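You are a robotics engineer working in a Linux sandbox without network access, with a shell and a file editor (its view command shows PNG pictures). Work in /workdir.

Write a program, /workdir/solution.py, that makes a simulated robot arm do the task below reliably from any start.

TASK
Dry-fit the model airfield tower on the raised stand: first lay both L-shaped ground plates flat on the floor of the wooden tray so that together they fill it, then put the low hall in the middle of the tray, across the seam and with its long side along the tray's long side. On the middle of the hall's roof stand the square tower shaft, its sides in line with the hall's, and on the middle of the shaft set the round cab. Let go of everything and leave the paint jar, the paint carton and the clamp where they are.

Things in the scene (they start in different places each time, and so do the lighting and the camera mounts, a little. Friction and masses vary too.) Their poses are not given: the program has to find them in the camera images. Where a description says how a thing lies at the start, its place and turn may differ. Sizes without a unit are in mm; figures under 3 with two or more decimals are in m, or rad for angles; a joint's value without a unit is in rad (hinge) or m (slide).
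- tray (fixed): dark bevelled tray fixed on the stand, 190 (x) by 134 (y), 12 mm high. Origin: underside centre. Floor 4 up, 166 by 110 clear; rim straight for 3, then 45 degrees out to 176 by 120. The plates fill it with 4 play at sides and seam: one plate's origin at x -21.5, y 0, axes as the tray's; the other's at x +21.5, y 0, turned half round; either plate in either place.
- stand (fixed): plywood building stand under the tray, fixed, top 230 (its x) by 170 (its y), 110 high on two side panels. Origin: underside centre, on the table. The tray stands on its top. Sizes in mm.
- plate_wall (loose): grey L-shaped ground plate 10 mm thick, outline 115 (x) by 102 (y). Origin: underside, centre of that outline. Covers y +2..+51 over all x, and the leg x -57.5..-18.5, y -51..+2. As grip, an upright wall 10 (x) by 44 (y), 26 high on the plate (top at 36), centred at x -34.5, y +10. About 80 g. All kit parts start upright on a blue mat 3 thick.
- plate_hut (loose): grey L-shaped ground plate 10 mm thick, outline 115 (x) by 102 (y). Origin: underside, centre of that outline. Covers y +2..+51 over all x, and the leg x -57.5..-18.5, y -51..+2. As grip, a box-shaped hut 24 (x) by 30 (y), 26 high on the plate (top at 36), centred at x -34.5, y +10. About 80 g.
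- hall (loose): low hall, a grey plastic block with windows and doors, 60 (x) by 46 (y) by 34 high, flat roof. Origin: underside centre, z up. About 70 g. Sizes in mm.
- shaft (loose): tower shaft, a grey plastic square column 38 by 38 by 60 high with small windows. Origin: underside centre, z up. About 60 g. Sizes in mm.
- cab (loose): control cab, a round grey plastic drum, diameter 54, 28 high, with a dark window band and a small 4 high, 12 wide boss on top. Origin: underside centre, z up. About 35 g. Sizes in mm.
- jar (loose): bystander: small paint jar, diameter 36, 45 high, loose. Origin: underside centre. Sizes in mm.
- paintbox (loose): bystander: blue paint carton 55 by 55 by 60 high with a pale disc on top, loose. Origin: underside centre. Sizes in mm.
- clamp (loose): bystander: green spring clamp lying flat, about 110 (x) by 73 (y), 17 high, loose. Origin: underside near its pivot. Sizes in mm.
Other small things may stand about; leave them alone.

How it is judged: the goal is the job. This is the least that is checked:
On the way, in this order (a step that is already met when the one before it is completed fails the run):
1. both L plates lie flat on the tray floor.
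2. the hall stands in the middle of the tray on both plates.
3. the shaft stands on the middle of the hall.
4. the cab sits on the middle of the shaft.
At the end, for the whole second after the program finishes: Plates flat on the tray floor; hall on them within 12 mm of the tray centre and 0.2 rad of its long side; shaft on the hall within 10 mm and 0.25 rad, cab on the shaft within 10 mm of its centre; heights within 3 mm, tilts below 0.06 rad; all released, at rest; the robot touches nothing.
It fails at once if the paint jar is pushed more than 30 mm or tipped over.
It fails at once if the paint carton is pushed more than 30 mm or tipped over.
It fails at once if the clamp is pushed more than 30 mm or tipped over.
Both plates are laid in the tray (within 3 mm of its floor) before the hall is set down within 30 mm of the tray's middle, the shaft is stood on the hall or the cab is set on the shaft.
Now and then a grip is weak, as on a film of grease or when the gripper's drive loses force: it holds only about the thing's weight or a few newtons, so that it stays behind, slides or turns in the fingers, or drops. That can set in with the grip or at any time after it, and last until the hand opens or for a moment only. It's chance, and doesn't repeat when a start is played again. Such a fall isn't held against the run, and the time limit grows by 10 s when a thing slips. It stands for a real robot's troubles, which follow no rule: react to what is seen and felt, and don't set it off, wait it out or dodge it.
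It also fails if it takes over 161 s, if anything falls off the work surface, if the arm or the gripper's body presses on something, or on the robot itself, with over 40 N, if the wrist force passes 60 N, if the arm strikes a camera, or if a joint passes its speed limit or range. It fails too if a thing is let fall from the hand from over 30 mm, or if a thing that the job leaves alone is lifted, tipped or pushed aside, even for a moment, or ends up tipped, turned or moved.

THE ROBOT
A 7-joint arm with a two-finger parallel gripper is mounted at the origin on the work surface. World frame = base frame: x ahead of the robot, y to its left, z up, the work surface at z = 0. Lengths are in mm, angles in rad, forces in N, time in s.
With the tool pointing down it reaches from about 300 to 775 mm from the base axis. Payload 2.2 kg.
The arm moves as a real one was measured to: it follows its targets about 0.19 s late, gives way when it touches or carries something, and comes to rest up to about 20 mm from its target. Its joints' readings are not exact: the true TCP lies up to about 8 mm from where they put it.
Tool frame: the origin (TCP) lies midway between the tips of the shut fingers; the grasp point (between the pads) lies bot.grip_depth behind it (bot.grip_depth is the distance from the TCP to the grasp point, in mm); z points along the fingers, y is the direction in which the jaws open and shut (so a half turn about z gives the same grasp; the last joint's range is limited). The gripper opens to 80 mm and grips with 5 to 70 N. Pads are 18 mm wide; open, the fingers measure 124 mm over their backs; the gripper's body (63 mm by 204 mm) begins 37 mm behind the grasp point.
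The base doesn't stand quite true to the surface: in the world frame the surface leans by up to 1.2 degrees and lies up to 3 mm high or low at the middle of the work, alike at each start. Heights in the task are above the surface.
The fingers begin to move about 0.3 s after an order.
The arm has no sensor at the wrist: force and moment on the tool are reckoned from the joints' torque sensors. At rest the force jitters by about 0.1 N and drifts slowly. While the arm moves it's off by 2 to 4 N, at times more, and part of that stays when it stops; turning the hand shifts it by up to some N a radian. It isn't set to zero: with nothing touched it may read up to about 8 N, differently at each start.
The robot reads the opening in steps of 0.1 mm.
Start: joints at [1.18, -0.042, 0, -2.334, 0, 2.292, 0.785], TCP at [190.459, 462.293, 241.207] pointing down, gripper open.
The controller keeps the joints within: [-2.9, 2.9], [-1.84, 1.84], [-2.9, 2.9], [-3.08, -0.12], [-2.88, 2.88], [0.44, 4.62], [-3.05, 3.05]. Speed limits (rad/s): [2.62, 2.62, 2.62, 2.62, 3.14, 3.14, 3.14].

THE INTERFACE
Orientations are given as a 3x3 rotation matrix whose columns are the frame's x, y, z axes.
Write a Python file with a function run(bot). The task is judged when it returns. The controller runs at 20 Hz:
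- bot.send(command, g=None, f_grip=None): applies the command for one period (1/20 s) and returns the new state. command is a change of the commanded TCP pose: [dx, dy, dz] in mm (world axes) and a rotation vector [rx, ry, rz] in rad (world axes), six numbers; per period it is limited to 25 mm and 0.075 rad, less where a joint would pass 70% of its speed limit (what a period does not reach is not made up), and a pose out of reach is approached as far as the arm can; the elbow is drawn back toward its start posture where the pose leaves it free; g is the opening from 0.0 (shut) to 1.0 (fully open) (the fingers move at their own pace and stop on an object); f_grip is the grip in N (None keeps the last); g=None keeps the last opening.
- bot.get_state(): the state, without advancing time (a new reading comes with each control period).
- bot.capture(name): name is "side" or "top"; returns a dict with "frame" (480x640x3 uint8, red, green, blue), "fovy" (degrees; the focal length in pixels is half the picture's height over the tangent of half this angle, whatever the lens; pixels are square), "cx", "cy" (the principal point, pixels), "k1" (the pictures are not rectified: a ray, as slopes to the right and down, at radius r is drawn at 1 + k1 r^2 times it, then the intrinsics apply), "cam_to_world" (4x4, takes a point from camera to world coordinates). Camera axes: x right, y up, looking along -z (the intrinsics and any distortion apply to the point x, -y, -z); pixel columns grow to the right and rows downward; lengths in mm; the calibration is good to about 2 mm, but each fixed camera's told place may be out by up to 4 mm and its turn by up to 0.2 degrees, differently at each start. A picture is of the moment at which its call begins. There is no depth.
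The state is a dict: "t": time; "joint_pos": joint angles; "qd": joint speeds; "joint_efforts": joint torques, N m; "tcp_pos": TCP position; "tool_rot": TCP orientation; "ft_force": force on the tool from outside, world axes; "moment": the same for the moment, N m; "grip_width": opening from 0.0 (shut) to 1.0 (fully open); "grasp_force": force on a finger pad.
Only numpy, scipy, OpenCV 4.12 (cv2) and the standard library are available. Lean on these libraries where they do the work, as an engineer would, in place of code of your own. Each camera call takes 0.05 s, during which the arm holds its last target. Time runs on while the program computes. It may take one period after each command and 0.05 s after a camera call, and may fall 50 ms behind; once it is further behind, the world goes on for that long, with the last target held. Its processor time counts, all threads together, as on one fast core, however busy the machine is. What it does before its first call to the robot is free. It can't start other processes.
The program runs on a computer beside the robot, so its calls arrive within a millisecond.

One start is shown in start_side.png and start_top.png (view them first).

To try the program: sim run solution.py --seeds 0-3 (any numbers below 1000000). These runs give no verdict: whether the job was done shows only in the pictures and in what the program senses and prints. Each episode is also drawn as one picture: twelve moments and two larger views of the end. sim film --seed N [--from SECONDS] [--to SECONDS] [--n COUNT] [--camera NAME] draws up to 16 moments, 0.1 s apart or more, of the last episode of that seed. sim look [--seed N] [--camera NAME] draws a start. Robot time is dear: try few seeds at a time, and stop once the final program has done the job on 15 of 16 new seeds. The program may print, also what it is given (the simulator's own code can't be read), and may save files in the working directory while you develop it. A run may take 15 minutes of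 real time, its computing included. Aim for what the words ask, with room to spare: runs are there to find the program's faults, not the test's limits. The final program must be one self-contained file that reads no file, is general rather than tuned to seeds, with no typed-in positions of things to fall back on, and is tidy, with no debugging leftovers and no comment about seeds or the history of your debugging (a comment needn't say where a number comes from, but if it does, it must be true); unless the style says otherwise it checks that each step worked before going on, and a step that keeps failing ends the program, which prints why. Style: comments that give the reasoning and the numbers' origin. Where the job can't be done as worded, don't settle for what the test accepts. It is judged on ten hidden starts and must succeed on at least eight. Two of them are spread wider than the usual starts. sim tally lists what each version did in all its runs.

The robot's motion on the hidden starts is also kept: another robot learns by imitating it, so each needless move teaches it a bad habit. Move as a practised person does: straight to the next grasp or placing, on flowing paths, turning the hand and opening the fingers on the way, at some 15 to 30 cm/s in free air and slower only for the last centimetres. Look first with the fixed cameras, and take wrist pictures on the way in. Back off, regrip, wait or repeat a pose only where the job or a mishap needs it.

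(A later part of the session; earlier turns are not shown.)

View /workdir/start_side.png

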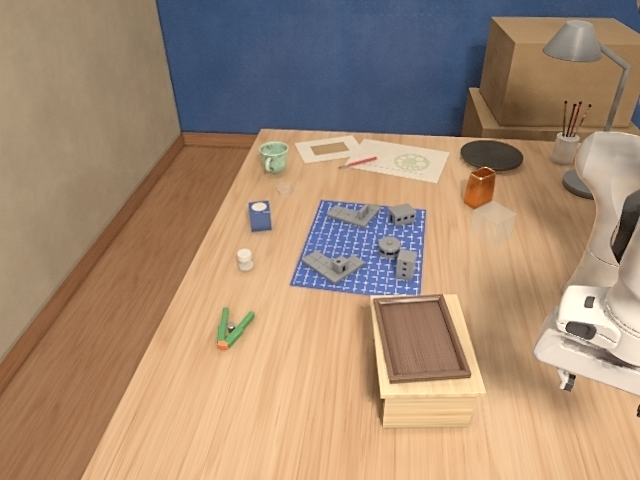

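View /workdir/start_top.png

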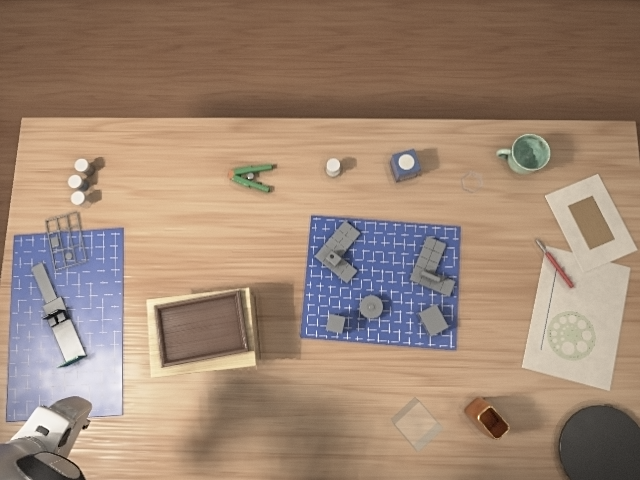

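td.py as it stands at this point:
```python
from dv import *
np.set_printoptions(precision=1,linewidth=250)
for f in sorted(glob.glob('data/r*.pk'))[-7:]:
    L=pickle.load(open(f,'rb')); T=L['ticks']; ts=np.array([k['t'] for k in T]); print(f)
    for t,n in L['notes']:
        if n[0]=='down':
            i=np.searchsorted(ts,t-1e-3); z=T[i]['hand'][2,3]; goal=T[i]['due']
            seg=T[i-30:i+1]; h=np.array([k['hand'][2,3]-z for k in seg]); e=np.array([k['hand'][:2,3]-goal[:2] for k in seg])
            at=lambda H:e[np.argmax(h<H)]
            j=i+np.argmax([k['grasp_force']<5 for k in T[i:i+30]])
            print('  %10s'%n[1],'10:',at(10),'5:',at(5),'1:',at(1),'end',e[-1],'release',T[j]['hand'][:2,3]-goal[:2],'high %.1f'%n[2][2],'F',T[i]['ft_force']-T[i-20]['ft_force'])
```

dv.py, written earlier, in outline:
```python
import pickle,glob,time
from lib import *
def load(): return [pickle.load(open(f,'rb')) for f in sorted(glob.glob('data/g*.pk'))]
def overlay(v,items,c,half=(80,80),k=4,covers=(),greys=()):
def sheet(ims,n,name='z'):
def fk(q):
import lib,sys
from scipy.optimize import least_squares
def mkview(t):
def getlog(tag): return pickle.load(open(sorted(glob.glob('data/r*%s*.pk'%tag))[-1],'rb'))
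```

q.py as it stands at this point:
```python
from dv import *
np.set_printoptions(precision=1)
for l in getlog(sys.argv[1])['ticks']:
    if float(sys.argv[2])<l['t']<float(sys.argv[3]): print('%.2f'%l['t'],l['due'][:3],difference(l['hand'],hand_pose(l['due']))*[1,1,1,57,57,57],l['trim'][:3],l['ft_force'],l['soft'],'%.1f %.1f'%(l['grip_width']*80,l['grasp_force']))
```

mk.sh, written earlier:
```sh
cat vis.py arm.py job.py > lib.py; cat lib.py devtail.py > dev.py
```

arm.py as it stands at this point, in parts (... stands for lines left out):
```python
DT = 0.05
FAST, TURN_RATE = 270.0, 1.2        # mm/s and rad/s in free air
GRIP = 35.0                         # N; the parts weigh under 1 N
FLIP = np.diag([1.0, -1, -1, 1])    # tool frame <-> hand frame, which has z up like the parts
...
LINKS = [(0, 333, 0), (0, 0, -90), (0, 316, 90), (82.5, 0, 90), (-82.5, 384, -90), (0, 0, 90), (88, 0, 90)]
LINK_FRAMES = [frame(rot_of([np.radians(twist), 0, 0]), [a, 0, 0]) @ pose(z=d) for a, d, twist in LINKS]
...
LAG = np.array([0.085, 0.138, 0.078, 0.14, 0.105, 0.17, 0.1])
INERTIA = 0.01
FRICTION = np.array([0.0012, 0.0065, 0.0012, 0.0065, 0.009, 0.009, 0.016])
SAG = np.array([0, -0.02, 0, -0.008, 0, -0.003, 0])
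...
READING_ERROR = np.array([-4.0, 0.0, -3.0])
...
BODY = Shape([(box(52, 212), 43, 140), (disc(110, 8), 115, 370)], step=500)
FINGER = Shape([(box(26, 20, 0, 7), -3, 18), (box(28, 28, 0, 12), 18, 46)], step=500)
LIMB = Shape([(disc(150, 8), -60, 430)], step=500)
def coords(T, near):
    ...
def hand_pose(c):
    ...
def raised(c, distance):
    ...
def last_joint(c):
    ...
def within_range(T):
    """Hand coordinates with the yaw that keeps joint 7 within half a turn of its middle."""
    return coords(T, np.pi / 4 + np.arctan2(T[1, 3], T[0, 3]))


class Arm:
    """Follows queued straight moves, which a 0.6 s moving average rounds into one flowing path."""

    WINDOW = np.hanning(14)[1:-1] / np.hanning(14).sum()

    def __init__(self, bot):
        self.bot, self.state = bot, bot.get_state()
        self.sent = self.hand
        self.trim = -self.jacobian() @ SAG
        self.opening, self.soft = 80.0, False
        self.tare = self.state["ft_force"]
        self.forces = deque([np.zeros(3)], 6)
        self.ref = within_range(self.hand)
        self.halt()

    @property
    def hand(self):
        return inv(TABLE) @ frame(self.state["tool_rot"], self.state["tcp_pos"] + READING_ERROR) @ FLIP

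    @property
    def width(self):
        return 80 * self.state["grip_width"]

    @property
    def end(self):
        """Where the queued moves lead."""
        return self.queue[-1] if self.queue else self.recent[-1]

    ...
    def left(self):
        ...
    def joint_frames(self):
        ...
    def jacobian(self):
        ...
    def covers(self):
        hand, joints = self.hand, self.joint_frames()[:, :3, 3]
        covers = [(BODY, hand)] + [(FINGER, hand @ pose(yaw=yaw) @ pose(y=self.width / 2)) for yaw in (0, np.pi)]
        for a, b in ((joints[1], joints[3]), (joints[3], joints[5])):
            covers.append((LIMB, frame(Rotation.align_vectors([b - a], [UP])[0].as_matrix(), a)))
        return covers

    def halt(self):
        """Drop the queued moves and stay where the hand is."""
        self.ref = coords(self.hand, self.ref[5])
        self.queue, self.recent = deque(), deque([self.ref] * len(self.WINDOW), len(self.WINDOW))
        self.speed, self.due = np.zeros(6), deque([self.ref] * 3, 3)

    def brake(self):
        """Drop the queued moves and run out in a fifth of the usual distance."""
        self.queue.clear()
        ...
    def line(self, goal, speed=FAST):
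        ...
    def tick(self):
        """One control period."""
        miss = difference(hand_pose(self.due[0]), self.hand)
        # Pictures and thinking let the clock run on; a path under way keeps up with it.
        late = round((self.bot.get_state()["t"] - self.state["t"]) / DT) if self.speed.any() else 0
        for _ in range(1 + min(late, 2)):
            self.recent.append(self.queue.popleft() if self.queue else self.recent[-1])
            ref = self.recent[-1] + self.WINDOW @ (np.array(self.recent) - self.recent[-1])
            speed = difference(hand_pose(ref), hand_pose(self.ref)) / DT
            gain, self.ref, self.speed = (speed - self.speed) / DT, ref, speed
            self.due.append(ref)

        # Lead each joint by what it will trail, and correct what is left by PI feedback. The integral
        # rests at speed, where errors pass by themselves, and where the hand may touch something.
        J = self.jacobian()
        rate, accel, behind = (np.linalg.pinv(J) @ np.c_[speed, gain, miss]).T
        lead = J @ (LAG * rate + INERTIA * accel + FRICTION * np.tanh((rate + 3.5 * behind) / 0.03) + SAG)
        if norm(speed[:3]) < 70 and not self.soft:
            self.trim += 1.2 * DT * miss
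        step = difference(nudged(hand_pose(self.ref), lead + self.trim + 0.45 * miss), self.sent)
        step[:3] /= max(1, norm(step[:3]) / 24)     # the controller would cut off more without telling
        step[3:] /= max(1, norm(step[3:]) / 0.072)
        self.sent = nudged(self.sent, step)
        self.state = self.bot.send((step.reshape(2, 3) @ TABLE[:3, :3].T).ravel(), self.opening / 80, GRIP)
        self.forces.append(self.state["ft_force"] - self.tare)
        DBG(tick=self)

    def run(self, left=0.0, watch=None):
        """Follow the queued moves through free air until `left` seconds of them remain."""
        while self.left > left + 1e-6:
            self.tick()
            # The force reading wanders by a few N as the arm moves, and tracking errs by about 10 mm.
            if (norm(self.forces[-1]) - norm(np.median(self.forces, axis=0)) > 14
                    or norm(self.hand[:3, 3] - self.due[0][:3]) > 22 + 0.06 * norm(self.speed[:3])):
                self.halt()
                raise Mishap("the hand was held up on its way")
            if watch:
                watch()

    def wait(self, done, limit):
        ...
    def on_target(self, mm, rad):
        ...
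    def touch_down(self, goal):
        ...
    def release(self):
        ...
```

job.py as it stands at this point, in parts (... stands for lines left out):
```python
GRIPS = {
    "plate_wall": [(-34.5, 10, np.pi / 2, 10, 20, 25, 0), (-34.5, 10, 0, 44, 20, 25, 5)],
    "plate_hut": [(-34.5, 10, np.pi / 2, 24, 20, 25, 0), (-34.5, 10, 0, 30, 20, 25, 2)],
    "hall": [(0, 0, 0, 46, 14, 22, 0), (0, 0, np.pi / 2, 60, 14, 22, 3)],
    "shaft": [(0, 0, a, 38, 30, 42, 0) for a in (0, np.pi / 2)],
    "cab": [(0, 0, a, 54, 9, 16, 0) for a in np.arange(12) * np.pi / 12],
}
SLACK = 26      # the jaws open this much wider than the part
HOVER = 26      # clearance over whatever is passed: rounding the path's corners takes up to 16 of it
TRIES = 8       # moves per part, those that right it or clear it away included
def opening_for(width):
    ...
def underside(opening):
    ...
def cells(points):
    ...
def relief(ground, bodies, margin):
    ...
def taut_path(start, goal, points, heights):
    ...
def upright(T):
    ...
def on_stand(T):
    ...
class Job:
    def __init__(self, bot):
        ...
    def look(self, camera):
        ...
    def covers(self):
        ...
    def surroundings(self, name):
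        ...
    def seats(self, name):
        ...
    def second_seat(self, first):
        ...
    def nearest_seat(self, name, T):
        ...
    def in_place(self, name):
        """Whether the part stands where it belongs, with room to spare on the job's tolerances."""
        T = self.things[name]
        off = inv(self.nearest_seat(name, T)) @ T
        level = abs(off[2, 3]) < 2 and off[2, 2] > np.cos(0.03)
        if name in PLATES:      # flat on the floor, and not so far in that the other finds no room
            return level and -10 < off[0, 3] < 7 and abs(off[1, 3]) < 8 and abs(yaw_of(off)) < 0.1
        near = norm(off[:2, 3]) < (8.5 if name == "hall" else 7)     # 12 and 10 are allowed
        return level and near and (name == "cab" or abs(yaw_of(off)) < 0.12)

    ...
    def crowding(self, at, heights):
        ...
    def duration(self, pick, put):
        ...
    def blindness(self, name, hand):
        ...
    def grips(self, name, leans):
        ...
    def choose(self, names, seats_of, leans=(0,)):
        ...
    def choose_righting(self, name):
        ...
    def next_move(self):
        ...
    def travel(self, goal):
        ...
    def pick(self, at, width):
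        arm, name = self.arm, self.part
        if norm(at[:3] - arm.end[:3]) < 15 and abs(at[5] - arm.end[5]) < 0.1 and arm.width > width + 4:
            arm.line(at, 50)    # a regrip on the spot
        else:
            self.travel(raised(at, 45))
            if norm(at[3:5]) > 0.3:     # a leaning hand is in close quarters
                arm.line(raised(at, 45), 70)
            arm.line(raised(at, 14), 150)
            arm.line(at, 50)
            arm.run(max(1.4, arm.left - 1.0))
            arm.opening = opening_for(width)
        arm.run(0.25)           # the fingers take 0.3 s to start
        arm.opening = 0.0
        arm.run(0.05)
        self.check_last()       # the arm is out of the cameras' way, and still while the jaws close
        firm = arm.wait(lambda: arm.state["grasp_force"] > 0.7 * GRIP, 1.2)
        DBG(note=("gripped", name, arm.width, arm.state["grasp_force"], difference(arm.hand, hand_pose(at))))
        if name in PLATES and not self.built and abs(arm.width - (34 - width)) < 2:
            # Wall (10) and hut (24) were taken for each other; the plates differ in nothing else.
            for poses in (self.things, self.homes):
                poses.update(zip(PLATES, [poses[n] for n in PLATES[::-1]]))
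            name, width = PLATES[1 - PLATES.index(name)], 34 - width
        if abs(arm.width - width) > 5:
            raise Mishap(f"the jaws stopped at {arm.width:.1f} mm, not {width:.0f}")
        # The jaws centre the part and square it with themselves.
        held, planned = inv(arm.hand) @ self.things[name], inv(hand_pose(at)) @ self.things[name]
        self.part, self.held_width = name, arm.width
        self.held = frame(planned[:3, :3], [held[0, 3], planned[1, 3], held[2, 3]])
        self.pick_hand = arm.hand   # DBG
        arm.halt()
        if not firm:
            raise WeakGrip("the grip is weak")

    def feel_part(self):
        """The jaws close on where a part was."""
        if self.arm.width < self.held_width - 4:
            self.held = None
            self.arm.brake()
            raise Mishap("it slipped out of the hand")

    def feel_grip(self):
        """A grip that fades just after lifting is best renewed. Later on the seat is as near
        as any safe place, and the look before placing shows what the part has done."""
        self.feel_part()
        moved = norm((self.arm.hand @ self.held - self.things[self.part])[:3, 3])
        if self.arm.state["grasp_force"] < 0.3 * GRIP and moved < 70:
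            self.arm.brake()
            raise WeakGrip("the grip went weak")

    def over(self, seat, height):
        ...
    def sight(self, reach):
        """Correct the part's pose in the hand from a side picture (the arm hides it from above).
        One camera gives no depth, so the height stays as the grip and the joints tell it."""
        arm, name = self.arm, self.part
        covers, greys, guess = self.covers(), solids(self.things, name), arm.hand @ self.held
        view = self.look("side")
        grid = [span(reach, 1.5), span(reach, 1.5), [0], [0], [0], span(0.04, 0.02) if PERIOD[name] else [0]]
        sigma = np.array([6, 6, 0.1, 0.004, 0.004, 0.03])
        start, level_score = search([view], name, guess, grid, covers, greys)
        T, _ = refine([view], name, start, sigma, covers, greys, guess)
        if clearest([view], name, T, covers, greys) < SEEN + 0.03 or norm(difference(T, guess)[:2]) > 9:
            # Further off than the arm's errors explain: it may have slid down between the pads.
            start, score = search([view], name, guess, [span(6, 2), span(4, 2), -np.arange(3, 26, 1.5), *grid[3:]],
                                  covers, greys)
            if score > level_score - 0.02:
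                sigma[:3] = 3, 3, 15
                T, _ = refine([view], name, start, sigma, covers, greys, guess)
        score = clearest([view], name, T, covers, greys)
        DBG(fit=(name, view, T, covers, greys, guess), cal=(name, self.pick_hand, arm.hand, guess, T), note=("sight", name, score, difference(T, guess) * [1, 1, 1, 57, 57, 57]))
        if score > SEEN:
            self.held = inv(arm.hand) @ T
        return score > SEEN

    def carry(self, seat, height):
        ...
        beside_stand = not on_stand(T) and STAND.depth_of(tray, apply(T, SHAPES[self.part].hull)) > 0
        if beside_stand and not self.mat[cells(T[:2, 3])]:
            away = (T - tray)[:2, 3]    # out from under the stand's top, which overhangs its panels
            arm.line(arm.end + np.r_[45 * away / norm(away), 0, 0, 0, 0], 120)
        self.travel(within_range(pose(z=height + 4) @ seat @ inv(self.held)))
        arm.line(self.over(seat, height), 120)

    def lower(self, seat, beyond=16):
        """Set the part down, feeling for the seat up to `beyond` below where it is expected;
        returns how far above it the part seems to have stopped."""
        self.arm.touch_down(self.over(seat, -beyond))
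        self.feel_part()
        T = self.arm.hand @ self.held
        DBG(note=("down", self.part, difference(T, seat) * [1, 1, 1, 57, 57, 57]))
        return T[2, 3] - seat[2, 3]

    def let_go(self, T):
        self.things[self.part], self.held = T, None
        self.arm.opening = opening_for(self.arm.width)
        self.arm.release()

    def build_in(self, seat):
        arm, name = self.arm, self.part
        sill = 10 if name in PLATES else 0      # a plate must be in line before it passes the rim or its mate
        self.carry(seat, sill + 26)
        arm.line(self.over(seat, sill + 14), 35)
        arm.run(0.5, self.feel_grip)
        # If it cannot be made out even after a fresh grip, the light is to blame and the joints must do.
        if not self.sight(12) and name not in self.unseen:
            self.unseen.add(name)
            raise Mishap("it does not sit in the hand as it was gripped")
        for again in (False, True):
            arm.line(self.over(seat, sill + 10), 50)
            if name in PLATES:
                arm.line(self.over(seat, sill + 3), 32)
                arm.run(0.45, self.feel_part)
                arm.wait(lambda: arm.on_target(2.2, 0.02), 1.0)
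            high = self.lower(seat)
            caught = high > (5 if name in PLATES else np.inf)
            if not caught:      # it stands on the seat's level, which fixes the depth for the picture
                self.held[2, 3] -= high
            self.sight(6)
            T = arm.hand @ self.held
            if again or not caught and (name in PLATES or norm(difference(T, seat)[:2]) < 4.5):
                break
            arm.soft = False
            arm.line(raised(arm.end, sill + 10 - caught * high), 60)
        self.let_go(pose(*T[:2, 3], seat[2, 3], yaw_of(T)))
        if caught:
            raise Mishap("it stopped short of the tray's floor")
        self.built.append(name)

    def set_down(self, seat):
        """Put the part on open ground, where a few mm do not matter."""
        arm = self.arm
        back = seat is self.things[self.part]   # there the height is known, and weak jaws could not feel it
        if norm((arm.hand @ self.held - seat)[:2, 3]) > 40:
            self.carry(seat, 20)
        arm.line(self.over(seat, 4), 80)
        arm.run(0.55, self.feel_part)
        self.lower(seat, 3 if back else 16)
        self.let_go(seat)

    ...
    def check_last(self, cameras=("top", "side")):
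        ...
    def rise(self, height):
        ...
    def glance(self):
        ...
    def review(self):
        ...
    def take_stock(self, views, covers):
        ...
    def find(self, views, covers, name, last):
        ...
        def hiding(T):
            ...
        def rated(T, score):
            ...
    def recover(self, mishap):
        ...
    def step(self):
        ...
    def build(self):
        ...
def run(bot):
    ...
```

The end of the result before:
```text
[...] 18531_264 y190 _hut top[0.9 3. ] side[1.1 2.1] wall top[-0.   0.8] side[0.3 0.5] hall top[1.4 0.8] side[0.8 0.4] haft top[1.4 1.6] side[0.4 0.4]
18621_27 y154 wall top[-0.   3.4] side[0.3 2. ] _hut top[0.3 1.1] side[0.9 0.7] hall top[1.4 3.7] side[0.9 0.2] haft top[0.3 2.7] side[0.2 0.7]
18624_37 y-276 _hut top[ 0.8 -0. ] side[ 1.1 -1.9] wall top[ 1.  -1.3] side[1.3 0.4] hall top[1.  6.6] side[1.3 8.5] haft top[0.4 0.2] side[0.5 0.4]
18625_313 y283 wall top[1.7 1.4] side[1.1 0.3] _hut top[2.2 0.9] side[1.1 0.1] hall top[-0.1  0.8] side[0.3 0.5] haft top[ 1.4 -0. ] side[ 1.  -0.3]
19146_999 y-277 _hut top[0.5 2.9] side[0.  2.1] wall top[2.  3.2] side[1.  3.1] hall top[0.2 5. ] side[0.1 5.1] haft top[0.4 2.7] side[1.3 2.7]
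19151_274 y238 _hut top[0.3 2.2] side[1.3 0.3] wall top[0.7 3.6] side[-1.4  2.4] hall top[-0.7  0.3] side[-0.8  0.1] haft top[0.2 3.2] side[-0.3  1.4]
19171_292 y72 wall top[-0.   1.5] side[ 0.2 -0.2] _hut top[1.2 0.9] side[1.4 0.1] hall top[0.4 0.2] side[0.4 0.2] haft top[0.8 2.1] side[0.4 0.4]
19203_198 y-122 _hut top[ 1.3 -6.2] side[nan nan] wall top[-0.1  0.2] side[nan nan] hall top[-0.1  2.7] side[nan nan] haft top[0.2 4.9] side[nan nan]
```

```bash
cd /workdir && python3 - <<'E'
def sub(f,a,b):
    s=open(f).read(); assert s.count(a)==1,(f,a,s.count(a)); open(f,'w').write(s.replace(a,b))
sub('arm.py','''            self.trim += 1.2 * DT * miss
''','''            self.trim += 1.2 * DT * miss
        if self.soft:   # held up from below, the arm gives way outwards by about 0.4 of its lag
            lead[:2] += 0.4 * min(0, miss[2]) * ref[:2] / norm(ref[:2])
''')
sub('arm.py','''    def halt(self):
        """Drop the queued moves and stay where the hand is."""
        self.ref = coords(self.hand, self.ref[5])
''','''    def halt(self, at=None):
        """Drop the queued moves and stay at `at`, by default where the hand is."""
        self.ref = coords(self.hand, self.ref[5]) if at is None else at
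''')
sub('arm.py','''                break
        self.halt()

    def release(self):
        """Open the jaws a finger's breadth; returns once they are clear of the part."""
''','''                break
        self.halt(np.r_[goal[:2], heights[-1], goal[3:]])

    def release(self):
        """Wait until the opening jaws are clear of the part."""
''')
sub('job.py','''        if score > SEEN:
            self.held = inv(arm.hand) @ T
''','''        if score > SEEN:
            # Measured against both cameras after release, these fits lie 2 too far from the camera on average.
            nearer = (view.T - T)[:2, 3]
            self.held = inv(arm.hand) @ pose(*2 * nearer / norm(nearer)) @ T
''')
sub('job.py','''        if self.arm.state["grasp_force"] < 0.3 * GRIP and moved < 70:''','''        if not self.arm.firm and moved < 70:''')
sub('job.py','''arm.wait(lambda: arm.state["grasp_force"] > 0.7 * GRIP, 1.2)''','''arm.wait(lambda: arm.firm, 1.2)''')
sub('arm.py','''    @property
    def end(self):''','''    @property
    def firm(self):
        return self.state["grasp_force"] > 0.7 * GRIP

    @property
    def end(self):''')
s=open('job.py').read()
i=s.index('    def lower(self'); j=s.index('    def let_go')
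s=s[:i]+'''    def lower(self, seat):
        """Set the part down; returns how far above the seat it seems to have stopped."""
        arm = self.arm
        # In weak jaws the part slides up instead of holding the hand up, so there is nothing to feel for.
        arm.touch_down(self.over(seat, -16 if arm.firm else -5))
        self.feel_part()
        high = (arm.hand @ self.held - seat)[2, 3]
        DBG(note=("down", self.part, difference(arm.hand @ self.held, seat) * [1, 1, 1, 57, 57, 57]))
        if high < -5 and not arm.firm:
            # The fingertips may have come down on a plate, and would drag it as they open.
            arm.line(raised(arm.end, 4), 40)
            arm.run(0.2)
        return high

'''+s[j:]
open('job.py','w').write(s)
sub('job.py','''        back = seat is self.things[self.part]   # there the height is known, and weak jaws could not feel it
''','')
sub('job.py','self.lower(seat, 3 if back else 16)','self.lower(seat)')
sub('job.py','''            if not caught:      # it stands on the seat's level, which fixes the depth for the picture
                self.held[2, 3] -= high
''','''            if not caught:      # it stands on the seat's level, which fixes the depth for the picture
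                self.held[2, 3] -= (arm.hand @ self.held - seat)[2, 3]
            elif self.built and high > 7:       # on top of its mate: keep further from it
                seat = seat @ pose(-1.5, 1.5)
''')
sub('job.py','''            return level and -10 < off[0, 3] < 7 and''','''            return level and -10 < off[0, 3] < 7 and''')
E
sed -n '/def build_in/,/def set_down/p' job.py; grep -n "self.arm.width < self.held_width" -B3 -A14 job.py
```

```text
    def build_in(self, seat):
        arm, name = self.arm, self.part
        sill = 10 if name in PLATES else 0      # a plate must be in line before it passes the rim or its mate
        self.carry(seat, sill + 26)
        arm.line(self.over(seat, sill + 14), 35)
        arm.run(0.5, self.feel_grip)
        # If it cannot be made out even after a fresh grip, the light is to blame and the joints must do.
        if not self.sight(12) and name not in self.unseen:
            self.unseen.add(name)
            raise Mishap("it does not sit in the hand as it was gripped")
        for again in (False, True):
            arm.line(self.over(seat, sill + 10), 50)
            if name in PLATES:
                arm.line(self.over(seat, sill + 3), 32)
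                arm.run(0.45, self.feel_part)
                arm.wait(lambda: arm.on_target(2.2, 0.02), 1.0)
            high = self.lower(seat)
            caught = high > (5 if name in PLATES else np.inf)
            if not caught:      # it stands on the seat's level, which fixes the depth for the picture
                self.held[2, 3] -= (arm.hand @ self.held - seat)[2, 3]
            elif self.built and high > 7:       # on top of its mate: keep further from it
                seat = seat @ pose(-1.5, 1.5)
            self.sight(6)
            T = arm.hand @ self.held
            if again or not caught and (name in PLATES or norm(difference(T, seat)[:2]) < 4.5):
                break
            arm.soft = False
            arm.line(raised(arm.end, sill + 10 - caught * high), 60)
        self.let_go(pose(*T[:2, 3], seat[2, 3], yaw_of(T)))
        if caught:
            raise Mishap("it stopped short of the tray's floor")
        self.built.append(name)

    def set_down(self, seat):
286-
287-    def feel_part(self):
288-        """The jaws close on where a part was."""
289:        if self.arm.width < self.held_width - 4:
290-            self.held = None
291-            self.arm.brake()
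292-            raise Mishap("it slipped out of the hand")
293-
294-    def feel_grip(self):
295-        """A grip that fades just after lifting is best renewed. Later on the seat is as near
296-        as any safe place, and the look before placing shows what the part has done."""
297-        self.feel_part()
298-        moved = norm((self.arm.hand @ self.held - self.things[self.part])[:3, 3])
299-        if not self.arm.firm and moved < 70:
300-            self.arm.brake()
301-            raise WeakGrip("the grip went weak")
302-
303-    def over(self, seat, height):
```

```bash
cd /workdir && sed -i 's/if high < -5 and not arm.firm:/if high < -6 and not arm.firm:/' job.py && sh mk.sh && sim run dev.py --seeds 32,40,41,42 | grep -v " gripped "; python3 td.py | tail -26
```

```text
seed 32: ran (41.0 s, 1.1 s of it while the program computed)
  peaks (forces smoothed over 0.04 s; joint_speed as a share of its limit): {'wrist_N': 12.95, 'joint_speed': 0.31}
  printed:
    6.6 sight plate_hut 0.59 [ 3.2 -4.3  0.   0.   0.1  0.2]
    8.0 down plate_hut [ 2.4 -0.2 -0.5 -0.2 -0.5  0.2]
    8.0 sight plate_hut 0.67 [-0.3 -2.8  0.  -0.   0.  -0.4]
    10.8 check plate_hut 0.71 1.00 [-0.6  1.8] off [-0.6  1.7] -0.88
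    13.6 sight plate_wall 0.52 [ 0.3 -8.1  0.   0.   0.   0.3]
    15.2 down plate_wall [ 0.9 -0.3 -0.2  0.1 -0.2  0.1]
    15.2 sight plate_wall 0.46 [-1.2 -1.3  0.  -0.  -0.  -0.1]
    18.1 check plate_wall 0.57 1.00 [-0.3  3.6] off [4. 0.] -0.94
    hall: the grip went weak
    19.7 down hall [ 1.   0.6  5.7 -0.1 -0.2 -0.1]
    20.8 check plate_wall 0.57 1.00 [-0.  0.] off [4. 0.] -1.02
    23.4 sight hall 0.40 [-0.3 -2.   0.   0.  -0.   0. ]
    24.4 down hall [ 0.2  0.3  0.5 -0.1  0.2  0. ]
    24.4 sight hall 0.22 [ 0.1  0.1  0.2  0.  -0.  -0.1]
    27.7 check hall 0.44 1.00 [-0.5  3.8] off [ 4.1 -0.3] -1.48
    30.5 sight shaft 0.52 [ 0.  -2.2  0.   0.   0.  -0.3]
    31.5 down shaft [ 1.8  0.3 -0.1 -0.1  0.  -0.2]
    31.5 sight shaft 0.47 [-0.3 -1.2  0.   0.   0.  -0.2]
    34.6 check shaft 0.31 1.00 [0.5 2.7] off [2.4 3.6] -0.49
    37.2 sight cab 0.47 [ 0.2 -2.1  0.   0.   0.   0. ]
    38.2 down cab [ 2.3 -0.2  0.1 -0.2 -0.  -0.1]
    38.2 sight cab 0.46 [ 0.1 -1.7  0.  -0.  -0.   0. ]
    39.5 check cab 0.42 0.97 [ 0.3 -1.6] off [ 2.5 -1.8] 0.35
    The tower is built.
    log 19506_198
seed 40: ran (34.49 s, 2.59 s of it while the program computed)
  peaks (forces smoothed over 0.04 s; joint_speed as a share of its limit): {'wrist_N': 15.62, 'joint_speed': 0.37}
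  printed:
    6.4 sight plate_hut 0.65 [ 0.8  0.5  0.  -0.   0.   0.9]
    7.9 down plate_hut [ 1.9  0.2 -0.2  0.1 -0.2  0.1]
    7.9 sight plate_hut 0.53 [-0.2 -3.1  0.  -0.  -0.  -0.9]
    11.9 check plate_hut 0.62 0.98 [ 0.4 -1.5] off [2.3 2.1] -1.49
    15.5 sight plate_wall 0.54 [-4.7 -2.5  0.   0.1  0.1  0.1]
    17.0 down plate_wall [ 2.2 -0.1 -0.1  0.1 -0.7  0.2]
    17.0 sight plate_wall 0.52 [-0.5 -2.3  0.   0.  -0.   0. ]
    20.6 check plate_wall 0.51 0.99 [2.2 1.1] off [ 1.1 -3.5] -0.88
    23.7 sight hall 0.33 [ 9.7  9.1 -0.  -0.   0.  -0.4]
    24.9 down hall [ 1.4  3.  -0.1  0.3 -0.   0. ]
    24.9 sight hall 0.00 [ -1.7   0.2 -12.   -0.   -0.   -0.1]
    28.2 check hall 0.30 1.00 [-2.8  8.7] off [11.5  2.4] -1.36
    hall: it is not where it was put
    31.5 fits [(0.29, 114, -1), (0.28, 124, 1), (0.23, 124, 1), (0.2, 124, 0), (0.19, 114, 0), (0.19, 114, 1)]
    31.5 loose 0.28 0.21 13.20
    31.5 found hall 0.29 [ 586.9 -148.4  148. ] [ -0.  -0. -10.]
    Stopped: the hall is lost, or lies so that it cannot be recognised
    log 19497_113
seed 41: ran (43.18 s, 1.28 s of it while the program computed)
  peaks (forces smoothed over 0.04 s; joint_speed as a share of its limit): {'wrist_N': 11.96, 'joint_speed': 0.4}
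  printed:
    7.9 sight plate_wall 0.49 [ 0.5 -1.8  0.  -0.  -0.   0.1]
    9.2 down plate_wall [ 0.9  0.7  0.7  0.  -0.  -0. ]
    9.2 sight plate_wall 0.49 [ 0.9 -2.6  0.  -0.  -0.  -0. ]
    13.2 check plate_wall 0.63 0.87 [ 1.  -0.8] off [0.9 2.3] -0.19
    16.3 sight plate_hut 0.59 [-2.1 -2.7  0.   0.  -0.   0.2]
    17.8 down plate_hut [ 0.9  0.1 -0.7 -0.3 -0.2 -0.2]
    17.8 sight plate_hut 0.59 [ 0.6 -1.4  0.  -0.  -0.  -0.4]
    20.7 check plate_hut 0.56 0.98 [ 0.9 -1. ] off [-0.4 -2. ] -0.65
    23.5 sight hall 0.43 [-2.   2.2 -0.  -0.  -0.   0.2]
    24.5 down hall [ 0.6  0.2  0.9 -0.1 -0.1 -0.2]
    24.5 sight hall 0.47 [ 0.6 -2.8  0.  -0.  -0.  -0.1]
    28.4 check hall 0.42 1.00 [-0.  -1.3] off [-2.  -0.7] -1.07
    31.8 sight shaft 0.50 [-2.2 -4.3  0.  -0.   0.   0.2]
    32.8 down shaft [ 1.1 -1.1  0.4  0.  -0.2  0.1]
    32.8 sight shaft 0.45 [ 0.6 -2.5  0.   0.   0.   0.1]
    36.4 check shaft 0.43 0.99 [ 0.3 -0.3] off [ 1.7 -2. ] 1.89
    39.4 sight cab 0.50 [-3.4  1.  -0.  -0.   0.   0. ]
    40.4 down cab [ 0.6 -0.3  0.8 -0.2  0.  -0.2]
    40.4 sight cab 0.42 [ 1.6 -3.3  0.  -0.   0.  -0. ]
    41.7 check cab 0.53 0.96 [ 0.1 -1.5] off [ 1.7 -3.2] -2.03
    The tower is built.
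    log 19497_940
seed 42: ran (42.91 s, 1.31 s of it while the program computed)
  peaks (forces smoothed over 0.04 s; joint_speed as a share of its limit): {'wrist_N': 12.2, 'joint_speed': 0.42}
  printed:
    7.6 sight plate_wall 0.60 [ 4.1 -2.1  0.  -0.   0.   0.3]
    8.9 down plate_wall [ 2.6  1.3  1.5  0.1 -0.2  0.2]
    8.9 sight plate_wall 0.63 [ 1.9 -3.7  0.  -0.   0.  -0. ]
    12.5 check plate_wall 0.62 0.95 [-0.6 -0.2] off [1.4 3.3] -0.82
    15.9 sight plate_hut 0.64 [-0.  -4.2  0.   0.1  0.1  0.8]
    17.5 down plate_hut [ 2.6  1.  -0.3 -0.3 -0.2 -0.1]
    17.5 sight plate_hut 0.62 [-0.  -1.6  0.   0.   0.  -0.6]
    21.3 check plate_hut 0.51 0.97 [ 1.6 -1.2] off [-0.7 -3.8] -0.87
    24.8 sight hall 0.53 [ 0.9 -2.9  0.  -0.   0.  -0.1]
    25.8 down hall [ 1.7  0.   0.5 -0.2 -0.3 -0.1]
    25.8 sight hall 0.48 [ 0.9 -2.5  0.  -0.  -0.   0.2]
    29.3 check hall 0.52 1.00 [ 0.7 -1.2] off [-2.3 -2.6] -0.47
    32.3 sight shaft 0.61 [ 0.8 -1.2  0.   0.  -0.   0.2]
    33.2 down shaft [ 1.5 -0.7  0.8 -0.1 -0.   0.3]
    33.2 sight shaft 0.53 [ 0.3 -2.3  0.   0.   0.   0. ]
    36.5 check shaft 0.51 0.98 [ 1.1 -1. ] off [-2.5 -2.1] 0.96
    39.2 sight cab 0.59 [ 1.2 -0.3 -0.  -0.  -0.  -0. ]
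    40.1 down cab [ 2.3  0.5  1.4  0.2 -0.  -0. ]
    40.1 sight cab 0.46 [ 0.7 -3.7  0.  -0.  -0.  -0. ]
    41.4 check cab 0.62 0.99 [ 0.4 -1.4] off [ 3.8 -1.6] -0.51
    The tower is built.
    log 19496_50
seed 32 drawn, picture: /workdir/pics/film_65_32.png
seed 40 drawn, picture: /workdir/pics/film_65_40.png
seed 41 drawn, picture: /workdir/pics/film_65_41.png
seed 42 drawn, picture: /workdir/pics/film_65_42.png
4 run
        hall 10: [-1.4 -0.2] 5: [-0.9  0.3] 1: [-0.3  0.7] end [0.9 0.3] release [1.8 0.1] high 0.3 F [-0.1  1.2  9.5]
       shaft 10: [ -3.2 126.6] 5: [ -3.2 126.6] 1: [0.7 0.4] end [2.2 0.3] release [3.  0.1] high -0.1 F [-1.5  0.1 10.5]
         cab 10: [  5.4 105. ] 5: [  5.4 105. ] 1: [  5.4 105. ] end [ 2.6 -0.1] release [ 3.2 -0.3] high 0.2 F [-2.4  0.1 10.6]
data/r19496_50.pk
  plate_wall 10: [-0.1  0.5] 5: [0.8 0.6] 1: [1.  0.6] end [2.4 1.3] release [2.9 1.8] high 1.5 F [-2.9  1.3  6.4]
   plate_hut 10: [ 0.2 -0.6] 5: [0.1 0.6] 1: [1.1 0.9] end [2.5 1.1] release [3.1 0.9] high -0.3 F [-2.9  0.9  8.3]
        hall 10: [-0.6  0.1] 5: [-0.4  0.4] 1: [-0. -0.] end [1.6 0.1] release [2.1 0.3] high 0.5 F [-1.5 -0.5  9.4]
       shaft 10: [ -31.1 -137. ] 5: [-1.1 -0.8] 1: [-0.7 -0.8] end [ 1.5 -0.6] release [ 2.  -0.2] high 0.8 F [-0.8 -0.5  5.3]
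         cab 10: [ -50.7 -116.7] 5: [ -50.7 -116.7] 1: [ -50.7 -116.7] end [2.3 0.4] release [2.7 1. ] high 1.4 F [-1.9 -1.9  7.6]
data/r19497_113.pk
   plate_hut 10: [0.1 1.2] 5: [0.4 0.7] 1: [0.4 0.5] end [1.8 0.2] release [1.9 0.3] high -0.2 F [-3.5  2.1 11.5]
  plate_wall 10: [-1.2  1.3] 5: [-0.   0.6] 1: [ 0.4 -0.2] end [ 2.  -0.1] release [ 3.6 -0.4] high -0.1 F [0.2 0.9 6.9]
        hall 10: [3.3 1.3] 5: [1.8 1.9] 1: [1.1 2.9] end [1.4 2.9] release [1.6 3.5] high -0.1 F [-3.9  3.5 11.8]
data/r19497_940.pk
  plate_wall 10: [-1.  -0.2] 5: [-0.6  0.2] 1: [-0.3  0.2] end [0.9 0.7] release [1.3 0.9] high 0.7 F [-0.6  0.5  8.1]
   plate_hut 10: [-0.6 -1.2] 5: [-0.  -0.5] 1: [-0.1 -0.2] end [0.7 0.3] release [1.3 0.2] high -0.7 F [-1.5 -0.7  7.6]
        hall 10: [-1.3  1. ] 5: [-0.7  0.1] 1: [-0.2 -0.2] end [0.5 0.2] release [0.9 0.2] high 0.9 F [-3.5  0.3 10.4]
       shaft 10: [-1.3 -0.8] 5: [-1.1 -0.4] 1: [-0.8 -0.6] end [ 1.  -1.1] release [ 1.5 -0.3] high 0.4 F [-2.7 -0.7  6.4]
         cab 10: [ -31.9 -120.6] 5: [ -31.9 -120.6] 1: [ -31.9 -120.6] end [ 0.6 -0.2] release [ 0.9 -0.1] high 0.8 F [-1.7 -0.8  9. ]
data/r19506_198.pk
   plate_hut 10: [0.8 0.1] 5: [0.1 0.1] 1: [0.1 0.1] end [ 2.1 -0.1] release [ 2.7 -0. ] high -0.5 F [-1.8 -0.2  7.5]
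  plate_wall 10: [ 0.5 -0.6] 5: [ 0.1 -0.3] 1: [-0.  -0.2] end [ 0.9 -0.4] release [ 1.5 -0.4] high -0.2 F [-0.8  2.2  8.5]
        hall 10: [-0.8  0.4] 5: [-0.8  0.4] 1: [-0.8  0.4] end [0.9 0.7] release [1.6 0.5] high 5.7 F [-2.9 -1.   2.8]
        hall 10: [-1.7 -0. ] 5: [-1.4  0.4] 1: [-1.   0.7] end [0.3 0.3] release [ 0.9 -0.2] high 0.5 F [-1.9  2.4  8.3]
       shaft 10: [ -3.2 128.8] 5: [-0.5  0.1] 1: [0.3 0.4] end [1.8 0.4] release [2.4 0. ] high -0.1 F [-2.3  0.5 11.3]
         cab 10: [  5.4 107.3] 5: [  5.4 107.3] 1: [  5.4 107.3] end [ 2.3 -0.2] release [ 2.7 -0.4] high 0.1 F [-1.1 -1.  10. ]
```

```bash
cd /workdir && python3 - <<'E'
from dv import *
L=getlog('19497_113')
F=[f for f in L['fits'] if f[0]>20]
ims=[fitpic(f,6,(42,36)) for f in F]
f=[f for f in F if abs(f[0]-23.7)<.1][0]; ims.append(fitpic(f[:3]+(f[6],)+f[4:],6,(42,36)))
sheet(ims,4)
E
python3 q.py 19497_113 20.9 24 | cut -c1-150 | awk 'NR%4==0'
```

View /workdir/pics/z.png

```text
21.06 [507.2 304.6  18.9] [ 0.1 -0.  -0.   0.  -0.   0. ] [ 2.4 -0.2 -5.1] [-1.9  0.6  3.1] False 59.5 34.9
21.26 [507.2 304.6  19.9] [ 1.2 -0.1 -0.8  0.  -0.1 -0.3] [ 2.3 -0.2 -5.1] [-2.5  1.2 -0.2] False 59.5 34.9
21.46 [507.3 304.1  31.6] [ 3.4  1.2 -4.3  0.3 -0.2 -0.1] [ 2.2 -0.2 -5.1] [-1.6 -0.1 -2.6] False 59.5 34.9
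21.66 [508.4 298.7  64.3] [ 7.7  2.1 -0.9 -0.   0.1 -0.7] [ 2.2 -0.2 -5.1] [-0.3  1.6 -1.3] False 59.5 34.9
21.86 [512.6 276.7 100.5] [ 9.8  2.1  5.7  0.1 -0.4 -0.6] [ 2.2 -0.2 -5.1] [-1.5  2.2  0.8] False 59.5 34.9
22.06 [520.9 232.8 120.5] [ 6.  -1.6  0.5  0.1 -0.4 -0.3] [ 2.2 -0.2 -5.1] [-0.9  2.1 -0.1] False 59.5 34.9
22.26 [530.5 181.9 134.5] [ 5.9 -2.7 -3.8 -0.1 -0.3  0. ] [ 2.2 -0.2 -5.1] [-0.7  3.4  0.1] False 59.5 34.9
22.46 [540.2 131.  148.4] [ 6.3 -1.6 -1.4 -0.2 -0.3  0. ] [ 2.2 -0.2 -5.1] [-1.6  1.8 -1.2] False 59.5 34.9
22.66 [549.8  80.1 162.3] [ 4.6 -2.5 -0.3 -0.2 -0.3  0. ] [ 2.2 -0.2 -5.1] [-1.7  1.4  0. ] False 59.5 34.9
22.86 [559.5  29.1 176.2] [ 2.7 -2.6  0.  -0.2 -0.7  0. ] [ 2.2 -0.2 -5.1] [ 0.2  2.2 -0.4] False 59.5 34.9
23.06 [569.4 -23.1 187.7] [ 1.1 -1.3  3.  -0.2 -0.7 -0. ] [ 2.2 -0.2 -5.1] [0.  2.1 1.9] False 59.5 34.9
23.26 [579.8 -78.2 191.4] [-2.7 -1.4  1.  -0.2 -0.7  0.1] [ 2.2 -0.2 -5.1] [-1.7  1.8  1.1] False 59.5 34.9
23.46 [ 587.6 -119.   184.2] [-2.8 -0.6 -2.3 -0.2 -0.5  0.8] [ 2.2 -0.2 -5.1] [-1.3 -0.8  1.4] False 59.5 34.9
23.66 [ 589.5 -129.3  168.5] [-1.6 -0.3 -3.3 -0.5 -0.1  0.6] [ 2.5 -0.2 -4.7] [-0.1  0.4  2.5] False 59.5 34.9
23.91 [ 589.3 -129.7  157. ] [-1.3  1.  -1.  -0.3  0.2  0.3] [ 2.8 -0.3 -4.1] [-1.3  0.1  2.8] False 59.5 35.1
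```

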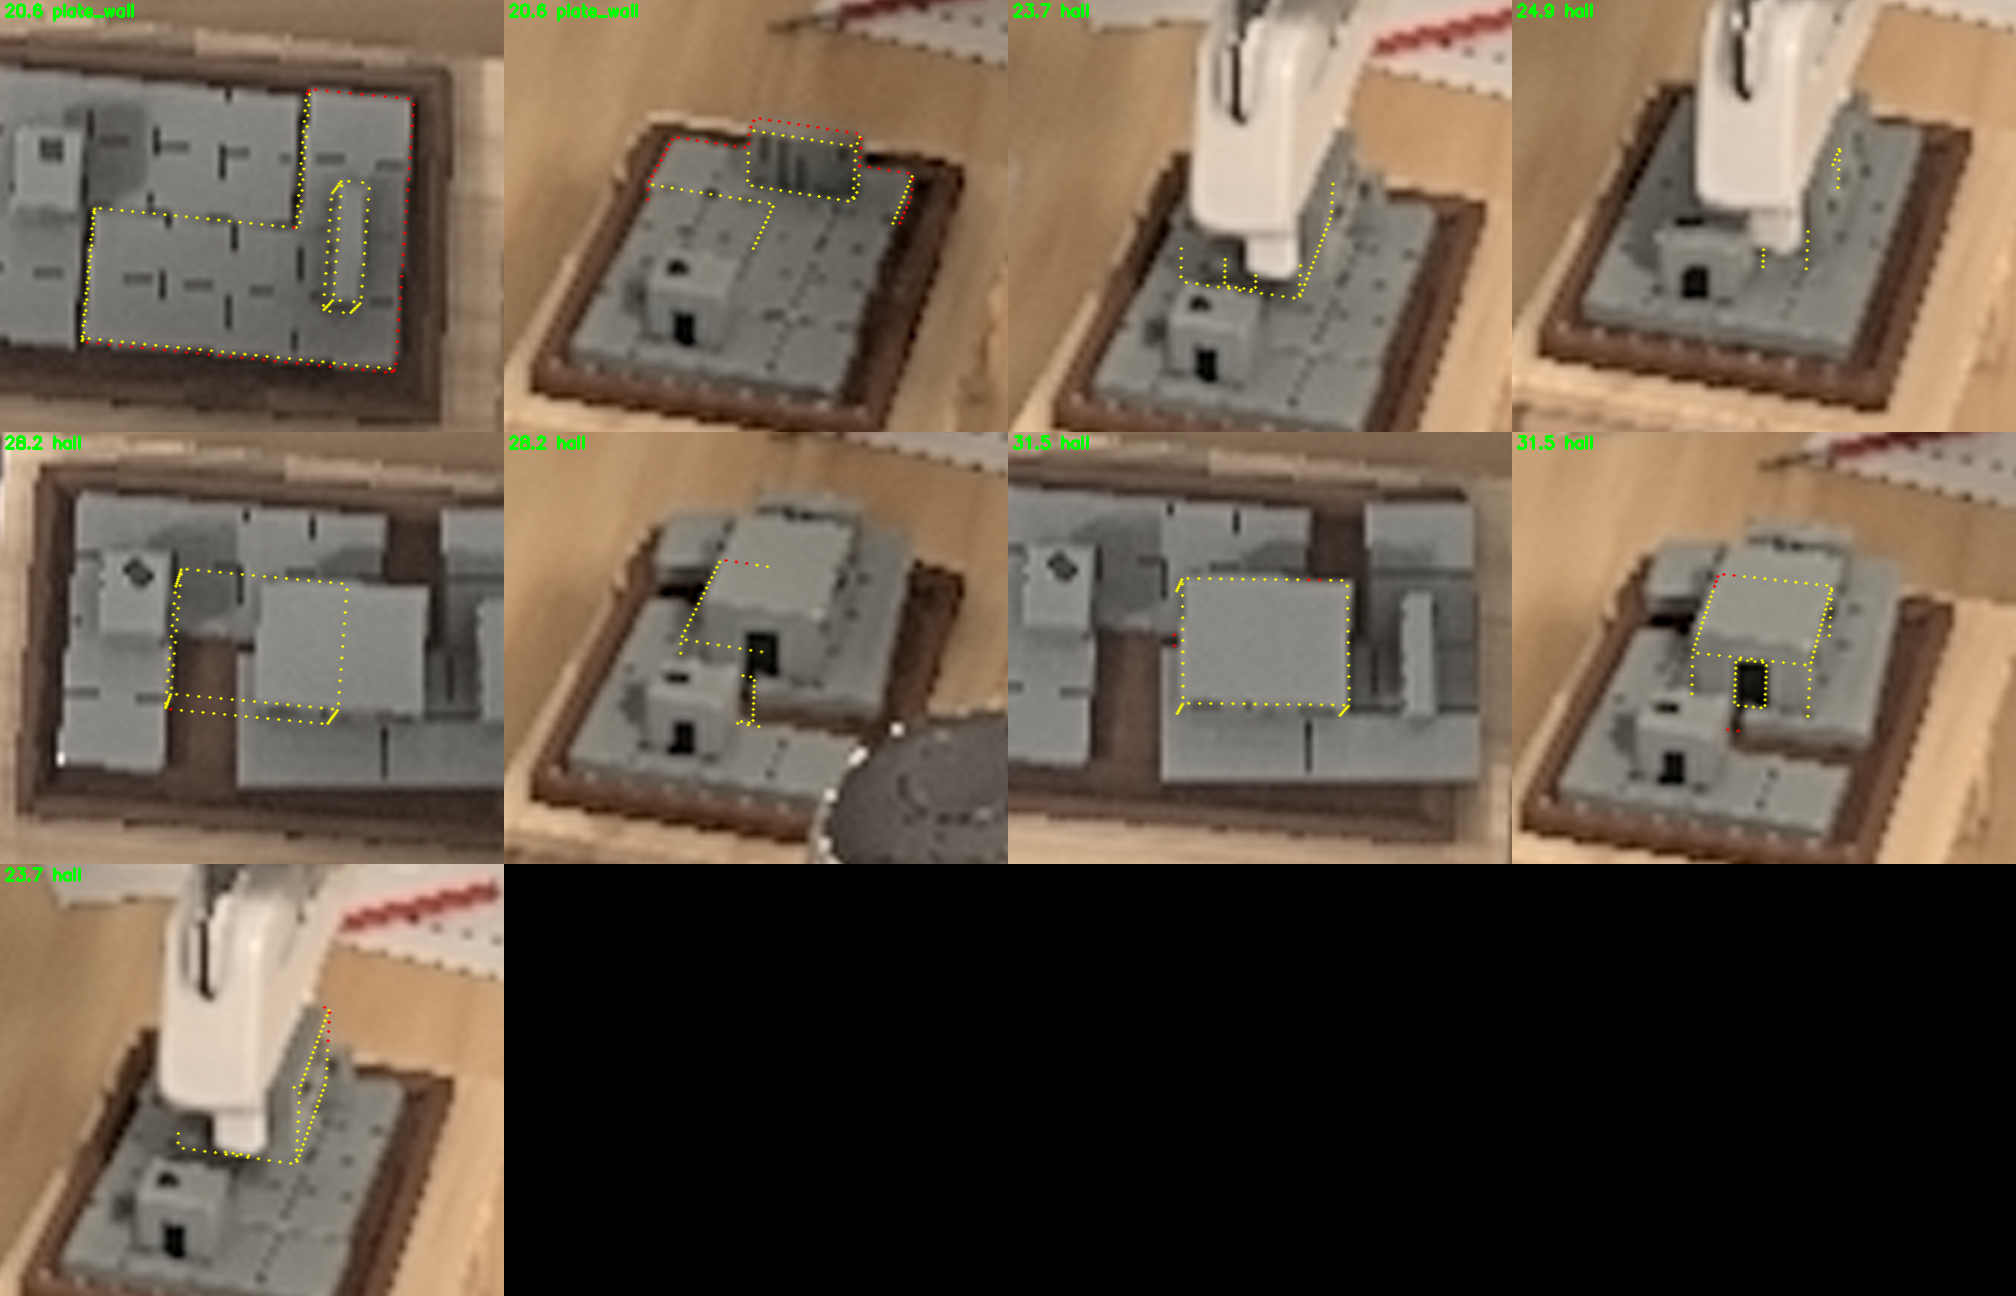

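```bash
cd /workdir && cat > t5.py <<'E'
from dv import *
np.set_printoptions(precision=1)
L=getlog('19497_113'); D=load()+[pickle.load(open(f,'rb')) for f in sorted(glob.glob('old/g*'))]+[dict(top=[L['shots'][0]],side=[L['shots'][1]],s=L['ticks'][0])]
ims=[]
for k,d in enumerate(D):
    class B:
        grip_depth=8.8
        def capture(s,n): return d[n][0]
        def get_state(s): return d['s']
    J=Job(B()); J.homes=dict(J.things)
    for i in range(5):
        if i==2:
            g=list(J.grips('hall',(0,)))
            if g[0][0]>1.0:
                T=J.things['hall'];at=apply(T@g[0][1],underside(72));H=J.surroundings('hall')
                print(k,[(round(c,1),round(G[2,3])) for c,G,w in g],'known %.1f stand %.1f off %.0f'%((H[cells(at)]+7-at[:,2]).clip(0).max(),STAND.depth_of(J.things['tray'],at[at[:,2]<117]),J.off_mat[cells(at[at[:,2]<110])].max()))
                im=overlay(J.first['top'],list(J.homes.items()),T[:3,3],(80,70),3); c=J.first['top'].project(T[:3,3]).round()
                for p in J.first['top'].project(at[at[:,2]<110]): cv2.circle(im,tuple(((p-c+[80,70])*3).astype(int)),2,(0,255,0),-1)
                ims.append(im)
        (n,at,w,seat),b=J.next_move()
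        J.things[n]=seat;J.built.append(n);J.arm.recent.append(within_range(seat@inv(J.homes[n])@hand_pose(at)))
sheet(ims,4)
E
python3 t5.py
```

View /workdir/pics/z.png

```text
8 [(np.float64(13.1), 22), (np.float64(3.0), 14)] known 0.0 stand 10.3 off 60
11 [(np.float64(1.4), 22), (np.float64(3.0), 14)] known 0.0 stand -163.3 off 60
20 [(np.float64(6.3), 19), (np.float64(238.2), 22)] known 0.0 stand -1.6 off 50
21 [(np.float64(2.1), 14), (np.float64(3.0), 14)] known 0.0 stand -8.8 off 28
25 [(np.float64(1.3), 19), (np.float64(4.8), 19)] known 0.0 stand -316.5 off 60
27 [(np.float64(25.4), 22), (np.float64(3.0), 14)] known 25.0 stand -197.9 off 22
30 [(np.float64(1.0), 19), (np.float64(4.6), 19)] known 0.0 stand -102.6 off 56
37 [(np.float64(1.1), 19), (np.float64(3.0), 14)] known 0.0 stand -240.0 off 57
40 [(np.float64(25.7), 22), (np.float64(3.0), 14)] known 25.0 stand -186.4 off 50
```

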